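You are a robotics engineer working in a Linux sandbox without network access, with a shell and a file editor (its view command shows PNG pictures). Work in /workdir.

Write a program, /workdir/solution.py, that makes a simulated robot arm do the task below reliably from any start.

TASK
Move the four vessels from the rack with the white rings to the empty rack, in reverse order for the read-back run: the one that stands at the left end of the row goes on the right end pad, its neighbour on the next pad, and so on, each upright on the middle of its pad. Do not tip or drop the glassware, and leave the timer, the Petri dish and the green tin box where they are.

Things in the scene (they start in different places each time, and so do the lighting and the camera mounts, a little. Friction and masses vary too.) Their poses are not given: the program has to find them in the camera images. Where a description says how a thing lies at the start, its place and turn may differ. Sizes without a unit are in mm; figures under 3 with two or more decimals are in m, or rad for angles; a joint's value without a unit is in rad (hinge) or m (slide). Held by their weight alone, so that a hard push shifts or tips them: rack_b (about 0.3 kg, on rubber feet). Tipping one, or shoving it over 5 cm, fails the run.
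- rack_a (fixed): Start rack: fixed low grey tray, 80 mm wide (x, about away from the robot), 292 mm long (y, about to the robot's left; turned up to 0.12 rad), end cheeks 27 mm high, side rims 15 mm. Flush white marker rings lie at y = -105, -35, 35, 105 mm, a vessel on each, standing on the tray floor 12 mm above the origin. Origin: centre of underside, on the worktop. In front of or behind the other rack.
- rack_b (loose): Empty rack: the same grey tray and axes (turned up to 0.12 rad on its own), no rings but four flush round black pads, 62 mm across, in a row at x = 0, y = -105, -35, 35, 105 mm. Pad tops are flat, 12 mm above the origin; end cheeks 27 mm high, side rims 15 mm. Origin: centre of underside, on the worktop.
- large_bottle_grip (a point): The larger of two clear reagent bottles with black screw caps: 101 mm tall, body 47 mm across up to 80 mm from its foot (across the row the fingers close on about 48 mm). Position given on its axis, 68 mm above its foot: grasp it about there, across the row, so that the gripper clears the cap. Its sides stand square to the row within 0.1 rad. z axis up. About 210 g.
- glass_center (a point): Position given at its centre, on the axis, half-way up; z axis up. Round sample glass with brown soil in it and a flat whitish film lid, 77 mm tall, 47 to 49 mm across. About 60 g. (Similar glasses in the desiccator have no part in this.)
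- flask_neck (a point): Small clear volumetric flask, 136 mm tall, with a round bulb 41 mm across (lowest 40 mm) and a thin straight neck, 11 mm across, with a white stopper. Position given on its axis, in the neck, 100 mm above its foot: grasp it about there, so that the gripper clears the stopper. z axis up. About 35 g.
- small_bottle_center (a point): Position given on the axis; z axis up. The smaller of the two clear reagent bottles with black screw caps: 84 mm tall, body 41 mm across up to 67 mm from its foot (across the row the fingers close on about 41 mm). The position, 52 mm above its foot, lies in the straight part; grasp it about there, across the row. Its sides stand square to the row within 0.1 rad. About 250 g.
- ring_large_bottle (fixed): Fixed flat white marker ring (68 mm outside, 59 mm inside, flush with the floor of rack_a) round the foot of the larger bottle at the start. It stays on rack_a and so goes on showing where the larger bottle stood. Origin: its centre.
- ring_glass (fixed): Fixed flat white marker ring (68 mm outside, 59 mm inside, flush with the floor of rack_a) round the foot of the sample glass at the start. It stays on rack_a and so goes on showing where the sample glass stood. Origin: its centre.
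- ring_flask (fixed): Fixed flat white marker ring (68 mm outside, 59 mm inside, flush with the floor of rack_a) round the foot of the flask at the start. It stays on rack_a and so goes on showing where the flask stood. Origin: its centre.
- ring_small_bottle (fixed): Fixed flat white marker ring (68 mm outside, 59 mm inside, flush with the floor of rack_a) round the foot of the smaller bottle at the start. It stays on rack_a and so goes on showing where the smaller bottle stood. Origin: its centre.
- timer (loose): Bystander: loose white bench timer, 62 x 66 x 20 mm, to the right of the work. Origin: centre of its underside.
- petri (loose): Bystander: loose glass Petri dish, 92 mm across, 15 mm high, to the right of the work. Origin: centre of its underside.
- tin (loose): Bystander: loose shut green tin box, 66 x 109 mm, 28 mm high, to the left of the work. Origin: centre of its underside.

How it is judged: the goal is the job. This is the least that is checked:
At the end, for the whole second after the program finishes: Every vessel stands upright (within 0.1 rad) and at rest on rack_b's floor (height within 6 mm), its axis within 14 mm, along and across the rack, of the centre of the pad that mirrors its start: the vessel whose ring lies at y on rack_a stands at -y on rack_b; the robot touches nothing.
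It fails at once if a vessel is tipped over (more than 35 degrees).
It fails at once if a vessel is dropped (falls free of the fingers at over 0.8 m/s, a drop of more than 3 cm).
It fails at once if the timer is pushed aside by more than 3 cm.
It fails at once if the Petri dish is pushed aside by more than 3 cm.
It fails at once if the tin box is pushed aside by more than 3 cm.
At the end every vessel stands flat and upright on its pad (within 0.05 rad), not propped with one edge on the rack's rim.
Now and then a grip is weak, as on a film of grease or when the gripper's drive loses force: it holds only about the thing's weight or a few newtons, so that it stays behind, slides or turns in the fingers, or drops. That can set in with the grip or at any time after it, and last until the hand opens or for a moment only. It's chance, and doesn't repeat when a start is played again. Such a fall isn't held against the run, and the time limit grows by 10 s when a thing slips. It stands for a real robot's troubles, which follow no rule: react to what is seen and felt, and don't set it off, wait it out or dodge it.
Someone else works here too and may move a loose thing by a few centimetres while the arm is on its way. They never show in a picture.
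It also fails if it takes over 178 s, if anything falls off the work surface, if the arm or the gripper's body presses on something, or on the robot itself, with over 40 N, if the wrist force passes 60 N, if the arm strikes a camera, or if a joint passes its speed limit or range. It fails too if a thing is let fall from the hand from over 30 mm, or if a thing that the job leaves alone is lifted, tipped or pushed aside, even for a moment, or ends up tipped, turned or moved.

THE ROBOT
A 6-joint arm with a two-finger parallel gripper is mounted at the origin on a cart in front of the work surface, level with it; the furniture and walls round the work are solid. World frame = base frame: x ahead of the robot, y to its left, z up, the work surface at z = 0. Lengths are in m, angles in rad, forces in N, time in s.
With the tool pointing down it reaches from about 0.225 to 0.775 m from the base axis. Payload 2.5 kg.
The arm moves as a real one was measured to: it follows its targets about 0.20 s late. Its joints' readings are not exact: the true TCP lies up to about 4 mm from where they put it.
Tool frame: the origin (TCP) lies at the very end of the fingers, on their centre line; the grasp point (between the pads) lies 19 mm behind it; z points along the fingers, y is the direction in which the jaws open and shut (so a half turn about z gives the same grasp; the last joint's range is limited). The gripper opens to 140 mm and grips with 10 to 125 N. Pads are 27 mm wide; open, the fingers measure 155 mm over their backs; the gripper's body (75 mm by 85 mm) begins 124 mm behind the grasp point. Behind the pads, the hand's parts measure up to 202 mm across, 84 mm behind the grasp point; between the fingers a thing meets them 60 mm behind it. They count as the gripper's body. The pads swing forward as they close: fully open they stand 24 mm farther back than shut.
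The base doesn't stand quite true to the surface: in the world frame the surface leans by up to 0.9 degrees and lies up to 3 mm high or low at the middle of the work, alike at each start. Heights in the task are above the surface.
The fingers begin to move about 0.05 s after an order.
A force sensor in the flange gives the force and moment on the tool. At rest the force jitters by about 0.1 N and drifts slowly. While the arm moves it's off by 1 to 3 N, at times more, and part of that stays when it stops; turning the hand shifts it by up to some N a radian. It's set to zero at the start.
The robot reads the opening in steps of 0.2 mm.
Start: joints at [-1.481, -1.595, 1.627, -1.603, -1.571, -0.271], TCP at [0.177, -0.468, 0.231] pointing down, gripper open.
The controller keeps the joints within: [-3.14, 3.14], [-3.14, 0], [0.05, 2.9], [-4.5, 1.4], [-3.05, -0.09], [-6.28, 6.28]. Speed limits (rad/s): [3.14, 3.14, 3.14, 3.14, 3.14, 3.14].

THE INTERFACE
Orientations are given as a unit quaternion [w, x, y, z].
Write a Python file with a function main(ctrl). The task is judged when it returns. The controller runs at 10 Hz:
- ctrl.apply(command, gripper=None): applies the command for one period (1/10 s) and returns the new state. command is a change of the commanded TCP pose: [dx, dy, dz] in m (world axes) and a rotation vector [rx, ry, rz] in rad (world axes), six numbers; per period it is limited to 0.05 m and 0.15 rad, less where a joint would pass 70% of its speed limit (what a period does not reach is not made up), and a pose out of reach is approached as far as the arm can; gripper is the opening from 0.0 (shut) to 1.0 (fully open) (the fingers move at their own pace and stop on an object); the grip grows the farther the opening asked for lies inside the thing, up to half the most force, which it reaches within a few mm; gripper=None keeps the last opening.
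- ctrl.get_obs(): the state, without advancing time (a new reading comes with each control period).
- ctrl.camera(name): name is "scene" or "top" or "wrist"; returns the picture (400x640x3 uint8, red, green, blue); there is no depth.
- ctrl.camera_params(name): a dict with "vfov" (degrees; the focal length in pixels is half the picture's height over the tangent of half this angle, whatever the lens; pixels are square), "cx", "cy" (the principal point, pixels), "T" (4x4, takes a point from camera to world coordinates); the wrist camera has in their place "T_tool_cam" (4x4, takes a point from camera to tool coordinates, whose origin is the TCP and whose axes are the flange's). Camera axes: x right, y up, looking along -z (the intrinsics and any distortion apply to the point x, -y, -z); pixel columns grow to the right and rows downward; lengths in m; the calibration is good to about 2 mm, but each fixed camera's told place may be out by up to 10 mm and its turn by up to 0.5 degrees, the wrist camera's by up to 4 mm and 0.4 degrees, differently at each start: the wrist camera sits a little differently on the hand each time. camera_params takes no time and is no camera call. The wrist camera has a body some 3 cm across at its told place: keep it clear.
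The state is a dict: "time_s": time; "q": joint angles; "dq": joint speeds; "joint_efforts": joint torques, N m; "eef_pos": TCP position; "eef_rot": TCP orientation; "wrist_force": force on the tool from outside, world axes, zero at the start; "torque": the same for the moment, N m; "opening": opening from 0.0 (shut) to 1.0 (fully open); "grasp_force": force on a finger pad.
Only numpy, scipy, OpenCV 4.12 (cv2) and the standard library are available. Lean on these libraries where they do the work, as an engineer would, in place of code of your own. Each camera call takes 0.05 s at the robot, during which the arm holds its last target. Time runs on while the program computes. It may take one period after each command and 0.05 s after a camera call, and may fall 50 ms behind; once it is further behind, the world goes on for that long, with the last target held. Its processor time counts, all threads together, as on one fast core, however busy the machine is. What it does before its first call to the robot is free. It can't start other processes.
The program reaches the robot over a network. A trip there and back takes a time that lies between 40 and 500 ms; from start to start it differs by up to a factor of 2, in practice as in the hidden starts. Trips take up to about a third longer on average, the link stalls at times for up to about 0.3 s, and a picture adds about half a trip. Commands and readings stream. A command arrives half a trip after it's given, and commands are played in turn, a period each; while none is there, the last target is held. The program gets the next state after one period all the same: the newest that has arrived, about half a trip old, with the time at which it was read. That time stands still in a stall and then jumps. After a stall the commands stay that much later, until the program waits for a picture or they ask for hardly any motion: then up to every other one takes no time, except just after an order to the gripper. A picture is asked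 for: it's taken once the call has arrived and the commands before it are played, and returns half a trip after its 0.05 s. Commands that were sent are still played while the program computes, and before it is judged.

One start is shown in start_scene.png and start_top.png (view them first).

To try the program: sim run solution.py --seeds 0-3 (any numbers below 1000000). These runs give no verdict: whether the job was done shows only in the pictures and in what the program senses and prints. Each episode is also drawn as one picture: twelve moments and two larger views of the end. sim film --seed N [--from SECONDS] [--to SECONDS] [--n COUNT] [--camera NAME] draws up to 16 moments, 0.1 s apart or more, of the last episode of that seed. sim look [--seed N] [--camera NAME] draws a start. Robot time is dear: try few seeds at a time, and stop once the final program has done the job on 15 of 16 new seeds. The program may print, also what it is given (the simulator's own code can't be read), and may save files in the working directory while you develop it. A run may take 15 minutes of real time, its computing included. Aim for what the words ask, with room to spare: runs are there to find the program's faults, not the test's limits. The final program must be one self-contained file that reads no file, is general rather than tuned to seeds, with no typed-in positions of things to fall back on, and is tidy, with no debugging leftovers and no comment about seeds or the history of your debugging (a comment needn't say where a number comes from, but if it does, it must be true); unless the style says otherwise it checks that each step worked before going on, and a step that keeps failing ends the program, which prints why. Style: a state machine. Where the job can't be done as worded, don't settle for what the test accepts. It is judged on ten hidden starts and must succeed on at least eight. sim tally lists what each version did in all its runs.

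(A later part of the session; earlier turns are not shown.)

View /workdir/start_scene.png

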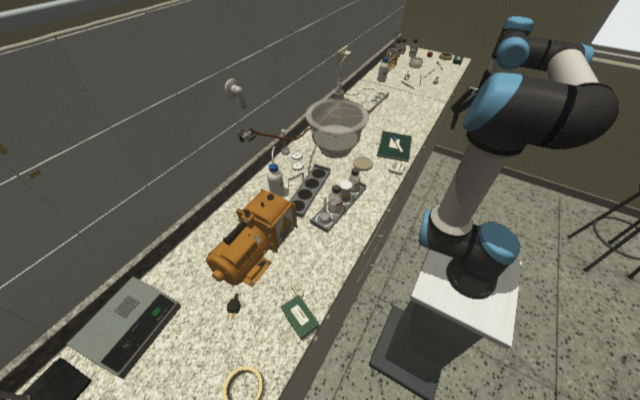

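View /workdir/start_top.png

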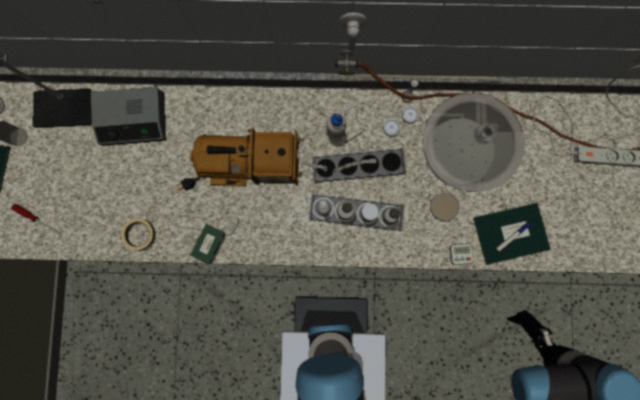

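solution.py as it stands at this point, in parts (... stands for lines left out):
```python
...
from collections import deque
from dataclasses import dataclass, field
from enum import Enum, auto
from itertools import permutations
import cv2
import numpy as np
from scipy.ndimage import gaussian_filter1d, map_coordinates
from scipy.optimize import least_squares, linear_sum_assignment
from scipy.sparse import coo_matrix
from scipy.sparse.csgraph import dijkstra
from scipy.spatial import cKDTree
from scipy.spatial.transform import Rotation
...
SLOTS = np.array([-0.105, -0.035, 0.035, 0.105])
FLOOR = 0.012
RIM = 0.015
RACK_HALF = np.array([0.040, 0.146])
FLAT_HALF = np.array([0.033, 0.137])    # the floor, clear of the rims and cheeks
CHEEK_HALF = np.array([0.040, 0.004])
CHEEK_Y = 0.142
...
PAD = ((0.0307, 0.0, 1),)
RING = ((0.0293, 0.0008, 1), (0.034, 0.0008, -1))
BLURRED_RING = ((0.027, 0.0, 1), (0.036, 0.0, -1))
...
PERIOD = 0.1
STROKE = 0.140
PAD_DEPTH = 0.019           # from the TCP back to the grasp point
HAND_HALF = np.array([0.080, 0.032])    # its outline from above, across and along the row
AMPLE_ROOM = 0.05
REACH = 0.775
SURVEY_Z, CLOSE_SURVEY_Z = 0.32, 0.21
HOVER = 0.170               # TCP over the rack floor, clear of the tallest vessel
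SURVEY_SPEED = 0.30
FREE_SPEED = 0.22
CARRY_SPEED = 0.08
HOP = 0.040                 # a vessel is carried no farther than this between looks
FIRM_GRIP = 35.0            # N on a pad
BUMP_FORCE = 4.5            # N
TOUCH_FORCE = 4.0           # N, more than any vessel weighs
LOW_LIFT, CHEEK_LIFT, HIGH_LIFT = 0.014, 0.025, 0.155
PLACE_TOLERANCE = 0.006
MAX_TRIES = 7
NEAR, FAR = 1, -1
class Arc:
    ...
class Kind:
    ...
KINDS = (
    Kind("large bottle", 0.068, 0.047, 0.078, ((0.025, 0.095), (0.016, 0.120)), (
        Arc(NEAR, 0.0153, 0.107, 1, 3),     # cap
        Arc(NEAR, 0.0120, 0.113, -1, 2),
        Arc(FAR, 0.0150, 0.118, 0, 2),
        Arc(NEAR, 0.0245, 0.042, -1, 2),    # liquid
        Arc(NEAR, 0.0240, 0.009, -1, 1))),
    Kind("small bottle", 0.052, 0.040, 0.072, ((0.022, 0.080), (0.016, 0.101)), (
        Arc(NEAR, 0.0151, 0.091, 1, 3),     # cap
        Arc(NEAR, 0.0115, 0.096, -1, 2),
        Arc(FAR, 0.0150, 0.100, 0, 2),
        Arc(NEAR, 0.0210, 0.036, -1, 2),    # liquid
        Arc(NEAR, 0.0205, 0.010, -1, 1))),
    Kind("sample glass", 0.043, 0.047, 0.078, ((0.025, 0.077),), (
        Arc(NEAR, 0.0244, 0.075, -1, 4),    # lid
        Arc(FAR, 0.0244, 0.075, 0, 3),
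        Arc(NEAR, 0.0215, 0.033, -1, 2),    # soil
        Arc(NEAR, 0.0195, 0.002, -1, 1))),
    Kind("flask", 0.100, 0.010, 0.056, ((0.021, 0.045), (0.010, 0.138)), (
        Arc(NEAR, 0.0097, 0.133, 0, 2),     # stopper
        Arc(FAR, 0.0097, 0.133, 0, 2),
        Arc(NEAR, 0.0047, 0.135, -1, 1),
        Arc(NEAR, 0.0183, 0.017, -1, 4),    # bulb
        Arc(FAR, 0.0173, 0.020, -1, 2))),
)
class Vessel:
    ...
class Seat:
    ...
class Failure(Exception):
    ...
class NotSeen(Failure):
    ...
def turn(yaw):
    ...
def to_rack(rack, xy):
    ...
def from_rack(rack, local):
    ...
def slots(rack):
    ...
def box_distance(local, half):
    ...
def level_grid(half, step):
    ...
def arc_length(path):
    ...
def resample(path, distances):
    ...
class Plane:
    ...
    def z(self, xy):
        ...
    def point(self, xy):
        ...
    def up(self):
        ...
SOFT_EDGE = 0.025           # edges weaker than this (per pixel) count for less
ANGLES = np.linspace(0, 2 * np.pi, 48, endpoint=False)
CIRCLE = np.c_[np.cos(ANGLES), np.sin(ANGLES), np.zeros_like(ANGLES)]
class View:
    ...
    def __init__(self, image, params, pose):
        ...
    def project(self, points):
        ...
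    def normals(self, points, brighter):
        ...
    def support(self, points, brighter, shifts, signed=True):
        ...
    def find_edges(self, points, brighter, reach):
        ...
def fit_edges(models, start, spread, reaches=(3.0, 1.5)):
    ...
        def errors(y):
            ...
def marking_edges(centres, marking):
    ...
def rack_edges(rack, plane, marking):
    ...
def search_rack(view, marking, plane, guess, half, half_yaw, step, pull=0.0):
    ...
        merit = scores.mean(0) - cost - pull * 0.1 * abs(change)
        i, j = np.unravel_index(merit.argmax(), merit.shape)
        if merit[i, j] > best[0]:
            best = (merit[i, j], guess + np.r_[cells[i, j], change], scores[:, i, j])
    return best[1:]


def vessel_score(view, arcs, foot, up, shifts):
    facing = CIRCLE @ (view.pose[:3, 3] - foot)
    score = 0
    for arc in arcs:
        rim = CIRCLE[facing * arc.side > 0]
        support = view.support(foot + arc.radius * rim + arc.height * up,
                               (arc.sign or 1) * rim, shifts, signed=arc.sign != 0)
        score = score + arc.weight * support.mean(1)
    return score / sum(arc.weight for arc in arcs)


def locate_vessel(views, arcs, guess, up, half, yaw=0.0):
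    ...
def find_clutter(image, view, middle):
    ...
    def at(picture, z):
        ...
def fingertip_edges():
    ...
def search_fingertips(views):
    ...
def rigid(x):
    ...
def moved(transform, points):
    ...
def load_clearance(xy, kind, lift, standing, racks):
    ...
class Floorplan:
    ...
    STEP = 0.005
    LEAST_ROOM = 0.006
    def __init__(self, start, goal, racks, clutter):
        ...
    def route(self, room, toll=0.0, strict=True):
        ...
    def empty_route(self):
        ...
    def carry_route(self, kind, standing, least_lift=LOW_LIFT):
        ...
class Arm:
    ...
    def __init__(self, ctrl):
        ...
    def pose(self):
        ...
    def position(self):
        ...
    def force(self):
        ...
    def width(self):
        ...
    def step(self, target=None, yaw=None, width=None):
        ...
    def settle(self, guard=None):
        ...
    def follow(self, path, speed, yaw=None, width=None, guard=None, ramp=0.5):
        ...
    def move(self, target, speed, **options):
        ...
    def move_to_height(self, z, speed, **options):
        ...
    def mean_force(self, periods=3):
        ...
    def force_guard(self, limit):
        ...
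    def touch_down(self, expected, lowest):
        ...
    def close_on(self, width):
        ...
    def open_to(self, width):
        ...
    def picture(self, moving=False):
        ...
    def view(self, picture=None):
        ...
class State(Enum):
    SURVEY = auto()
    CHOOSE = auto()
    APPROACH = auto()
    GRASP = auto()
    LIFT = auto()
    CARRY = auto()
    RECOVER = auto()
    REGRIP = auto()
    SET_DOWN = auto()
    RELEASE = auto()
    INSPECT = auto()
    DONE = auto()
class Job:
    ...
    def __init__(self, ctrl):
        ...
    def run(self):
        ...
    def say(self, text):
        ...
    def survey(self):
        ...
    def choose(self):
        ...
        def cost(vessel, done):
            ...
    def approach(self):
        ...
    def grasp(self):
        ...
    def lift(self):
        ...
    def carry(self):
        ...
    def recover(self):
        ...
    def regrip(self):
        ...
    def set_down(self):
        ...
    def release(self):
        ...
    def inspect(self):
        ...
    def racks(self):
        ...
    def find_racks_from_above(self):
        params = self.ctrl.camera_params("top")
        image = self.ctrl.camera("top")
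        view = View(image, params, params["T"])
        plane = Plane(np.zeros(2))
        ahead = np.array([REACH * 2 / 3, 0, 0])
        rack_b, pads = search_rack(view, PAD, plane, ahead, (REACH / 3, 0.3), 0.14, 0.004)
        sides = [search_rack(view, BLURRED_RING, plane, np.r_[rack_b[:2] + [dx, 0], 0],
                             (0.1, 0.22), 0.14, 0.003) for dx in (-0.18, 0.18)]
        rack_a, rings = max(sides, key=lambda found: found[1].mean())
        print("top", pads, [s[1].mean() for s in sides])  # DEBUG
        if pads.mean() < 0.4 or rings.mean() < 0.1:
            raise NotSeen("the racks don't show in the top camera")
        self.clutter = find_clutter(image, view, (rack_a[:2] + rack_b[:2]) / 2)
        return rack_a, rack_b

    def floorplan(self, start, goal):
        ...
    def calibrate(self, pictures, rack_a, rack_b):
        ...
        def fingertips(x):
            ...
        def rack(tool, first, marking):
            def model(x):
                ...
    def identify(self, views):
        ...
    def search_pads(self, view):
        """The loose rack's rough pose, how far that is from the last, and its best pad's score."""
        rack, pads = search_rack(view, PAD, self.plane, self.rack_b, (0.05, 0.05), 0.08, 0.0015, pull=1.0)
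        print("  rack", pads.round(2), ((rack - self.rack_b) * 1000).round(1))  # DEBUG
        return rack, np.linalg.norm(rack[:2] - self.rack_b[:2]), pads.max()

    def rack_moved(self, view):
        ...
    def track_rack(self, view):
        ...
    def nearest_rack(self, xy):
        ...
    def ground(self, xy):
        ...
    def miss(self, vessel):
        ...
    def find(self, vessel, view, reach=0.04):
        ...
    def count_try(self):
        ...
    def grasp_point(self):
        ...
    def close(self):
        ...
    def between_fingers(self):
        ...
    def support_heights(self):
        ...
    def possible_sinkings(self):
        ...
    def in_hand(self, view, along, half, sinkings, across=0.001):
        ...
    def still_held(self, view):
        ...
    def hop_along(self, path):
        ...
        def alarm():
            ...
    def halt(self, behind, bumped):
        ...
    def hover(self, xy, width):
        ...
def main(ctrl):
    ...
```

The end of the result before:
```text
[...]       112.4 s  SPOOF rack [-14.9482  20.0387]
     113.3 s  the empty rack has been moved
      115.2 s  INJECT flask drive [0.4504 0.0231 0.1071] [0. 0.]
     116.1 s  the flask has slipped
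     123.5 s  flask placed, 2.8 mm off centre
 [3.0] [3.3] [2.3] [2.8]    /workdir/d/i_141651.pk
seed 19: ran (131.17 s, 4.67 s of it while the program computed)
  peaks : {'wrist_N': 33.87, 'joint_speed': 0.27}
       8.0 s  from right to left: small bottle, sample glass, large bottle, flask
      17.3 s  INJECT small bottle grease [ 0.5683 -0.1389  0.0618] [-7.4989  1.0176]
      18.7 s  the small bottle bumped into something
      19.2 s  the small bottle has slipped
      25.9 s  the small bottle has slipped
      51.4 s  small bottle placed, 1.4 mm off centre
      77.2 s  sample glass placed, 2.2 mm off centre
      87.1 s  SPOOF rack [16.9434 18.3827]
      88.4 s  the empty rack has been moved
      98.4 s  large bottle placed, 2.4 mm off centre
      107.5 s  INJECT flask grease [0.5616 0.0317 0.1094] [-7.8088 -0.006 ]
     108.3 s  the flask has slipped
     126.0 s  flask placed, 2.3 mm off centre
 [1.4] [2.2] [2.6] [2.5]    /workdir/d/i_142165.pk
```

```bash
cd /workdir; sed -n '/^seed 17:/,/^seed 18:/p' d/inj_16-19.txt | head -22; python3 - <<'E'
import pickle,cv2,numpy as np
d=pickle.load(open('d/i_139196.pk','rb'));I=[i[2] for i in d['ims'][:5]]
cv2.imwrite('d/m.png',np.vstack([np.hstack([I[0],I[2]]),np.hstack(I[3:5])])[...,::-1])
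E
grep -h '^ *top' d/*.txt | sed 's/np.float64//g' | sort -u | cut -c1-100
```

View /workdir/d/m.png

```text
seed 17: ran (37.98 s, 3.16 s of it while the program computed)
  peaks (forces smoothed over 0.04 s; joint_speed as a share of its limit): {'wrist_N': 1.1, 'joint_speed': 0.29}
  printed:
    0.0 SURVEY
    top [0.8162 0.7953 0.7736 0.767 ] [np.float64(0.3646723296347073), np.float64(0.16866346902691487)]
    cal [ 0.1 -0.1  0.4  1.7 -6.7  5.6] [ 3.  -1.5 -4. ] 0.858224265897537
    [[0.15 0.18 0.23 0.56]
     [0.31 0.75 0.39 0.31]
     [0.11 0.08 0.1  0.1 ]
     [0.06 0.09 0.12 0.13]] [ 0.4278  0.0839 -0.0303] [ 0.6065 -0.0539  0.0287] Plane(origin=array([0.5027, 0.021 ]), height=np.float64(0.013313338415546468), slope=array([ 0.0125, -0.02  ]))
       8.3 s  the vessels can't be told apart; looking again
    13.7 SURVEY
    top [0.8182 0.795  0.7757 0.7697] [np.float64(0.3655543978016608), np.float64(0.1721228980578831)]
    cal [-0.   0.   1.  -0.1 -0.2 -0. ] [-0. -0. -1.] 0.8984523195309178
    [[0.16 0.2  0.23 0.58]
     [0.31 0.75 0.39 0.3 ]
     [0.13 0.08 0.1  0.09]
     [0.06 0.09 0.12 0.13]] [ 0.4279  0.0839 -0.0309] [ 0.6066 -0.054   0.0296] Plane(origin=array([0.5027, 0.021 ]), height=np.float64(0.013534273390330155), slope=array([ 0.0123, -0.0173]))
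      22.1 s  the vessels can't be told apart; looking again
    27.4 SURVEY
    top [0.8119 0.7932 0.7716 0.7671] [np.float64(0.36007836253061226), np.float64(0.1677726889077084)]
    cal [-0.  -0.   1.  -0.3 -0.4 -0.2] [-0. -0. -1.] 0.9008174963321531
    top 0.9503876678542694 [(0.30932950283038635), (0.18130559341980204)]
    top 0.95421768267394 [(0.17531437816707346), (0.46174837034672217)]
    top 0.9625615535791117 [(0.19233117798642035), (0.5475469475267656)]
    top [0.7267 0.7531 0.7442 0.7449] [(0.15510173978355754), (0.34633141402814466)]
    top [0.7325 0.7265 0.7365 0.7287] [(0.1505639297486915), (0.43570818021672836)]
    top [0.7385 0.7656 0.7487 0.7232] [(0.1491985189867332), (0.4346609429852185)]
    top [0.7406 0.752  0.7219 0.7211] [(0.31684110341128296), (0.14099072846245927)]
    top [0.7568 0.7549 0.7659 0.7524] [(0.15579648825180528), (0.3966227479374733)]
    top [0.7588 0.7526 0.742  0.7749] [(0.15941261633120668), (0.43916280359384713)]
    top [0.7665 0.7918 0.693  0.7423] [(0.34344237778120734), (0.1337344110215278)]
    top [0.7696 0.8111 0.8188 0.8369] [(0.1557986103570317), (0.3924005465428168)]
    top [0.7721 0.7717 0.768  0.7837] [(0.13879032401375127), (0.3395667328338198)]
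    top [0.7985 0.797  0.7021 0.8132] [(0.3705065508833732), (0.1656052918010582)]
    top [0.8018 0.7822 0.7676 0.7673] [(0.40002572565387373), (0.15098069203901998)]
    top [0.8119 0.7932 0.7716 0.7671] [(0.36007836253061226), (0.1677726889077084)]
    top [0.8162 0.7953 0.7736 0.767 ] [(0.3646723296347073), (0.16866346902691487)]
    top [0.8182 0.795  0.7757 0.7697] [(0.3655543978016608), (0.1721228980578831)]
    top [0.8255 0.7937 0.7998 0.7973] [(0.15098273774758583), (0.4472303667799147)]
    top [0.9563 0.8173 0.8844 0.9028] [(0.38450721193264237), (0.20921397281461684)]
    top [0.9725 0.9754 0.9741 0.9784] [(0.2214870575771273), (0.5777347149638625)]
    top [0.9827 0.982  0.9721 0.9809] [(0.2010346873637666), (0.42474180360309344)]
    top [0.9847 0.9773 0.9804 0.9849] [(0.409208316192054), (0.19211797726301283)]
```

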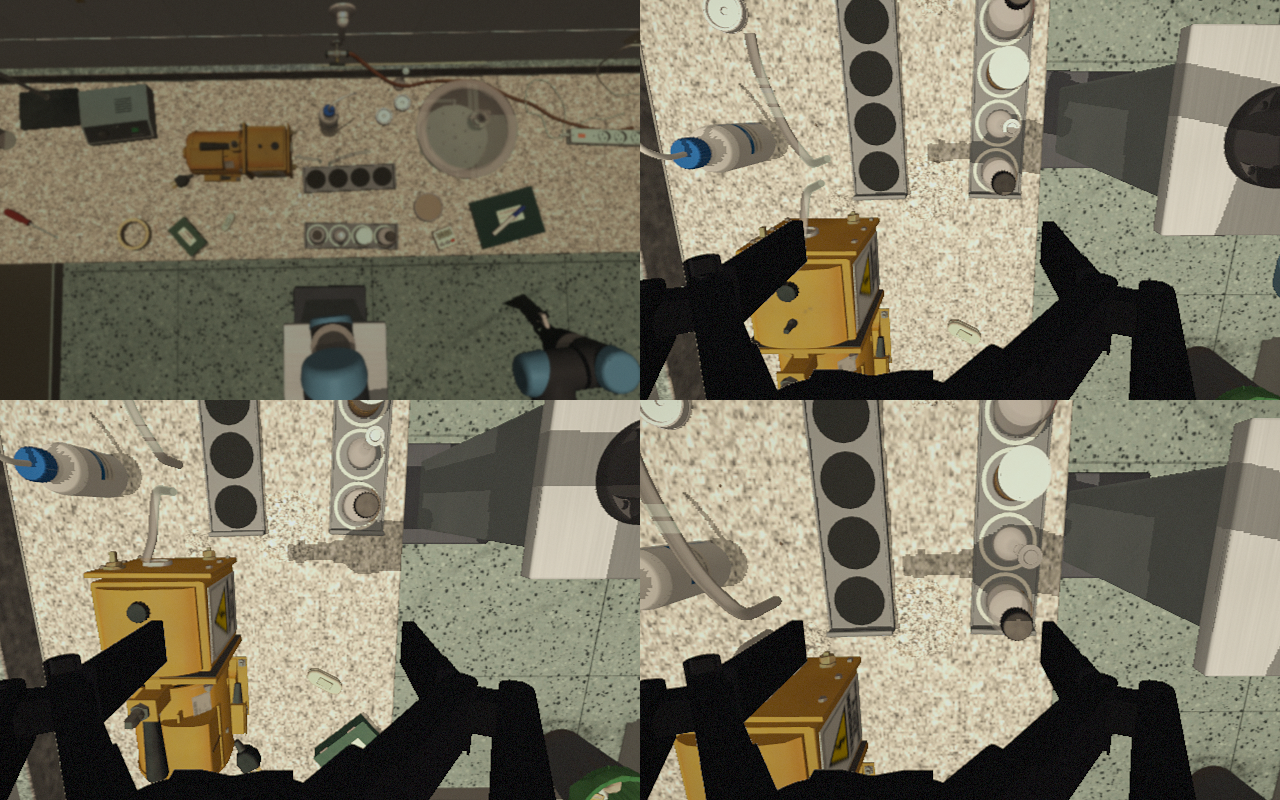

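```bash
cd /workdir; cat > tp.py <<'E'
from solution import *
import pickle,glob
np.set_printoptions(precision=2,suppress=True,linewidth=200)
def outline(r):
    P=[(sx*.040,y) for sx in(-1,1) for y in np.linspace(-.13,.13,24)];N=[(sx,0) for sx in(-1,1) for y in range(24)]
    P+=[(x,sy*.146) for sy in(-1,1) for x in np.linspace(-.03,.03,8)];N+=[(0,sy) for sy in(-1,1) for x in range(8)]
    return np.c_[from_rack(r,np.array(P)),np.full(64,.015)],np.c_[np.array(N)@turn(r[2]).T,np.zeros(64)]
seen=set()
for f in sorted(glob.glob('d/[ri]_*.pk')):
    if f[-9:] in seen:continue
    seen.add(f[-9:]);d=pickle.load(open(f,'rb'));p=d['par']['top'];v=View(d['ims'][0][2],p,p['T']);A=d['A'].copy()
    if '139196' in f:A[:2]=from_rack(A,[0,-.14])
    A,_=search_rack(v,BLURRED_RING,Plane(np.zeros(2)),A,(.02,.02),.04,.002)
    g=level_grid(.004,.002);sh=np.c_[g,0*g[:,0]];o=[]
    for E in(BLURRED_RING,((.0285,0,1),(.035,0,-1)),((.035,0,-1),)):
        o.append(np.array([v.support(*marking_edges(np.r_[from_rack(A,[0,y]),.012][None],E),sh).mean(1).max() for y in np.arange(-.245,.25,.07)]))
    ol=np.array([v.support(*outline(np.r_[from_rack(A,[0,y]),A[2]]),sh).mean(1).max() for y in(-.14,-.07,0,.07,.14)])
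    print(f[-9:-3],o[0],o[1],ol)
E
python3 tp.py
```

```text
139196 [0.09 0.14 0.17 0.23 0.71 0.61 0.2  0.23] [0.07 0.13 0.2  0.24 0.62 0.59 0.16 0.21] [0.33 0.48 0.81 0.42 0.24]
139566 [ 0.13 -0.01  0.34  0.64  0.43  0.58  0.11  0.11] [0.12 0.   0.31 0.55 0.37 0.52 0.09 0.09] [0.32 0.39 0.62 0.33 0.3 ]
139602 [0.09 0.07 0.56 0.3  0.54 0.45 0.07 0.02] [0.08 0.07 0.46 0.27 0.49 0.41 0.05 0.02] [0.34 0.47 0.72 0.43 0.34]
140573 [ 0.13 -0.02  0.27  0.52  0.65  0.57 -0.05  0.07] [ 0.11 -0.02  0.27  0.45  0.55  0.51 -0.    0.06] [0.22 0.31 0.57 0.4  0.33]
141651 [ 0.01 -0.03  0.48  0.31  0.63  0.65  0.09  0.07] [ 0.03 -0.02  0.43  0.29  0.56  0.57  0.09  0.08] [0.43 0.41 0.75 0.44 0.17]
142165 [ 0.11 -0.04  0.46  0.37  0.29  0.67  0.07 -0.  ] [ 0.09 -0.03  0.41  0.33  0.27  0.59  0.06  0.01] [0.3  0.5  0.76 0.42 0.4 ]
142558 [ 0.11  0.16  0.23  0.39  0.68  0.46 -0.01  0.09] [0.09 0.13 0.21 0.34 0.58 0.43 0.01 0.08] [0.3  0.36 0.7  0.48 0.39]
142673 [0.09 0.04 0.61 0.33 0.4  0.22 0.06 0.05] [0.08 0.04 0.56 0.29 0.34 0.2  0.04 0.04] [0.33 0.37 0.67 0.44 0.28]
139059 [0.07 0.02 0.66 0.23 0.66 0.26 0.1  0.11] [0.07 0.02 0.59 0.26 0.62 0.27 0.08 0.1 ] [0.37 0.53 0.81 0.53 0.33]
139338 [0.08 0.11 0.5  0.56 0.21 0.7  0.12 0.05] [0.07 0.09 0.44 0.5  0.23 0.61 0.1  0.04] [0.31 0.47 0.69 0.47 0.37]
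139519 [ 0.08 -0.07  0.65  0.45  0.64  0.34 -0.02  0.15] [ 0.06 -0.04  0.61  0.43  0.62  0.32 -0.01  0.12] [0.31 0.51 0.72 0.39 0.24]
139570 [0.02 0.08 0.37 0.23 0.51 0.7  0.11 0.18] [0.03 0.06 0.34 0.27 0.46 0.62 0.1  0.15] [0.38 0.49 0.7  0.38 0.25]
141737 [0.   0.03 0.23 0.11 0.61 0.55 0.05 0.2 ] [0.01 0.03 0.24 0.11 0.51 0.48 0.05 0.15] [0.43 0.4  0.63 0.38 0.28]
142146 [ 0.1   0.12  0.21  0.62  0.39  0.32 -0.06  0.04] [ 0.08  0.08  0.21  0.52  0.35  0.29 -0.03  0.02] [0.19 0.32 0.54 0.26 0.26]
142164 [0.01 0.13 0.58 0.36 0.31 0.28 0.17 0.15] [0.01 0.12 0.49 0.33 0.28 0.27 0.13 0.13] [0.39 0.46 0.77 0.43 0.26]
142324 [0.04 0.05 0.35 0.63 0.47 0.7  0.02 0.16] [0.04 0.05 0.32 0.53 0.43 0.61 0.02 0.13] [0.3  0.32 0.57 0.27 0.24]
142563 [0.07 0.01 0.23 0.22 0.57 0.65 0.02 0.1 ] [0.06 0.   0.28 0.23 0.54 0.58 0.03 0.09] [0.4  0.5  0.8  0.46 0.34]
142693 [0.11 0.1  0.46 0.32 0.17 0.69 0.17 0.11] [0.08 0.08 0.43 0.3  0.19 0.59 0.13 0.1 ] [0.18 0.41 0.66 0.35 0.24]
142908 [ 0.07 -0.09  0.55  0.3   0.36  0.23  0.03  0.15] [ 0.06 -0.06  0.51  0.28  0.39  0.24  0.05  0.11] [0.47 0.57 0.62 0.49 0.47]
```

```bash
cd /workdir; python3 - <<'E'
s=open('solution.py').read()
def rep(a,b):
    global s
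    assert s.count(a)==1,(s.count(a),a)
    s=s.replace(a,b)
def between(a,b,new):
    global s
    i=s.index(a); j=s.index(b,i); s=s[:i]+new+s[j:]
rep("def vessel_score(",'''def outline_edges(rack):
    """Points on the sides and ends of a tray, and the outward directions there."""
    points, outward = [], []
    for side in (-1, 1):
        points += [(side * RACK_HALF[0], y) for y in np.linspace(-0.13, 0.13, 24)]
        points += [(x, side * RACK_HALF[1]) for x in np.linspace(-0.03, 0.03, 8)]
        outward += [(side, 0)] * 24 + [(0, side)] * 8
    return (np.c_[from_rack(rack, points), np.full(len(points), RIM)],
            np.c_[outward @ turn(rack[2]).T, np.zeros(len(points))])


def slide_to_outline(view, row):
    """The (pose, score) of the ringed rack along a row of rings seen from afar.

    Blurred rings alone may match a place or two off; the tray's outline settles it.
    """
    found = []
    for change in np.arange(-0.06, 0.061, 0.02):
        rack = row + [0, 0, change]
        grid = level_grid((0.012, 0.16), 0.003) @ turn(rack[2]).T
        shifts = np.c_[grid, np.zeros(len(grid))]
        points, brighter = rack_edges(rack, Plane(rack[:2]), BLURRED_RING)
        score = (view.support(*outline_edges(rack), shifts).mean(1)
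                 + view.support(points[::3], brighter[::3], shifts).mean(1)) / 2
        found.append((rack + shifts[score.argmax()], score.max()))
    return max(found, key=lambda pose_and_score: pose_and_score[1])


def vessel_score(''')
between("        sides = [search_rack","            raise NotSeen(\"the racks don't show in the top",'''        rows = [search_rack(view, BLURRED_RING, plane, np.r_[rack_b[:2] + [dx, 0], 0],
                            (0.1, 0.22), 0.14, 0.003)[0] for dx in (-0.19, 0.19)]
        rack_a, score = max((slide_to_outline(view, row) for row in rows), key=lambda found: found[1])
        print("top", pads.mean(), score)  # DEBUG
        if pads.mean() < 0.4 or score < 0.25:
''')
rep("self.rack_b, (0.05, 0.05), 0.08, 0.0015, pull=1.0)","self.rack_b, (0.05, 0.08), 0.08, 0.002, pull=1.5)")
open('solution.py','w').write(s)
E
cat > tp2.py <<'E'
from solution import *
import pickle,glob,time,io,contextlib,collections
np.set_printoptions(precision=3,suppress=True,linewidth=200)
seen=set();st_=collections.Counter();rng=np.random.default_rng(0)
for f in sorted(glob.glob('d/[ri]_*.pk'))[::-1]:
    if f[-9:] in seen:continue
    seen.add(f[-9:]);d=pickle.load(open(f,'rb'))
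    class C:
        def get_obs(s): return d['obs'][0][3]
        def camera_params(s,n): return d['par'][n]
        def camera(s,n): return d['ims'][0][2]
    j=Job(C());t=time.process_time();a,b=j.find_racks_from_above();print(f,a-d['A'],round(time.process_time()-t,2))
    if 'i_' in f: continue
    j.arm.mount=d['mount'];j.plane=Plane(*d['plane'])
    for st,n,im,o in d['ims'][5::2]:
        if o['time_s']<19:continue
        j.arm.obs=o;v=j.arm.view((im,j.arm.pose()))
        with contextlib.redirect_stdout(io.StringIO()):
            j.rack_b=d['B'];r0,ds,sc=j.search_pads(v)
            st_['still',ds>.016 and sc>.4]+=1
            if ds>.016 and sc>.4:print(f,o['time_s'],ds,sc,file=__import__('sys').stderr)
            for nm,off in(('along35',[0,.035*rng.choice([-1,1])]),('along28',[0,.028*rng.choice([-1,1])]),('across30',[.03*rng.choice([-1,1]),0]),('alias',[0,.07*rng.choice([-1,1])])):
                j.rack_b=np.r_[from_rack(r0 if ds<.016 else d['B'],off),d['B'][2]];r,dd,sc=j.search_pads(v)
                st_[nm,'unseen' if dd<.008 or sc<.4 else 'ok' if np.linalg.norm(r[:2]-d['B'][:2])<.016 else 'WRONG']+=1
print(sorted(st_.items(),key=str))
E
python3 tp2.py | paste - - 
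```

```text
top 0.7746972144768665 0.47820449545276833	d/r_142908.pk [ 0.005 -0.001 -0.001] 0.47
top 0.7777186525135551 0.5267596156771635	d/r_142693.pk [-0.003  0.007  0.002] 0.49
top 0.712378316947438 0.5798476796162471	d/r_142563.pk [-0.003 -0.004  0.006] 0.42
top 0.7420065698567629 0.49175496011630593	d/r_142324.pk [-0.003 -0.008 -0.003] 0.43
top 0.7402961862348156 0.5461407248659976	d/r_142164.pk [-0.004 -0.001 -0.016] 0.49
top 0.7422296337194768 0.43664080985678094	d/r_142146.pk [ 0.007  0.003 -0.012] 0.46
top 0.7339012346902176 0.4989472661253173	d/r_141737.pk [-0.003 -0.006 -0.012] 0.44
top 0.804070021082246 0.5133773485672819	d/r_140573.pk [ 0.006  0.005 -0.008] 0.44
top 0.7572592894363007 0.5590441989600258	d/r_139570.pk [-0.011  0.01  -0.013] 0.43
top 0.7310470749524737 0.5423549998281894	d/r_139566.pk [-0.004  0.01   0.009] 0.46
top 0.7797310005842785 0.5961789694083233	d/r_139519.pk [-0.016 -0.002  0.011] 0.46
top 0.757094545894528 0.5788600555575136	d/r_139338.pk [ 0.001 -0.     0.002] 0.46
top 0.7620216807585143 0.5944118121260185	d/r_139059.pk [-0.011  0.002 -0.001] 0.45
top 0.7738690869123863 0.4969425769601847	d/i_142673.pk [-0.008 -0.011 -0.009] 0.45
top 0.7575028550524625 0.5409511898642241	d/i_142558.pk [-0.003  0.004 -0.009] 0.47
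top 0.8091187140653753 0.551396646721209	d/i_142165.pk [0.003 0.01  0.   ] 0.46
top 0.7440146529969787 0.6277211465467553	d/i_141651.pk [ 0.     0.006 -0.004] 0.45
top 0.7483961388500916 0.5591281179278135	d/i_139602.pk [-0.002  0.006  0.005] 0.46
top 0.7880382526287313 0.5946211111300042	d/i_139196.pk [-0.016 -0.133  0.011] 0.45
[(('across30', 'ok'), 231), (('across30', 'unseen'), 56), (('alias', 'ok'), 84), (('alias', 'unseen'), 203), (('along28', 'WRONG'), 3), (('along28', 'ok'), 235), (('along28', 'unseen'), 49), (('along35', 'WRONG'), 11), (('along35', 'ok'), 226), (('along35', 'unseen'), 50), (('still', np.False_), 287)]
```

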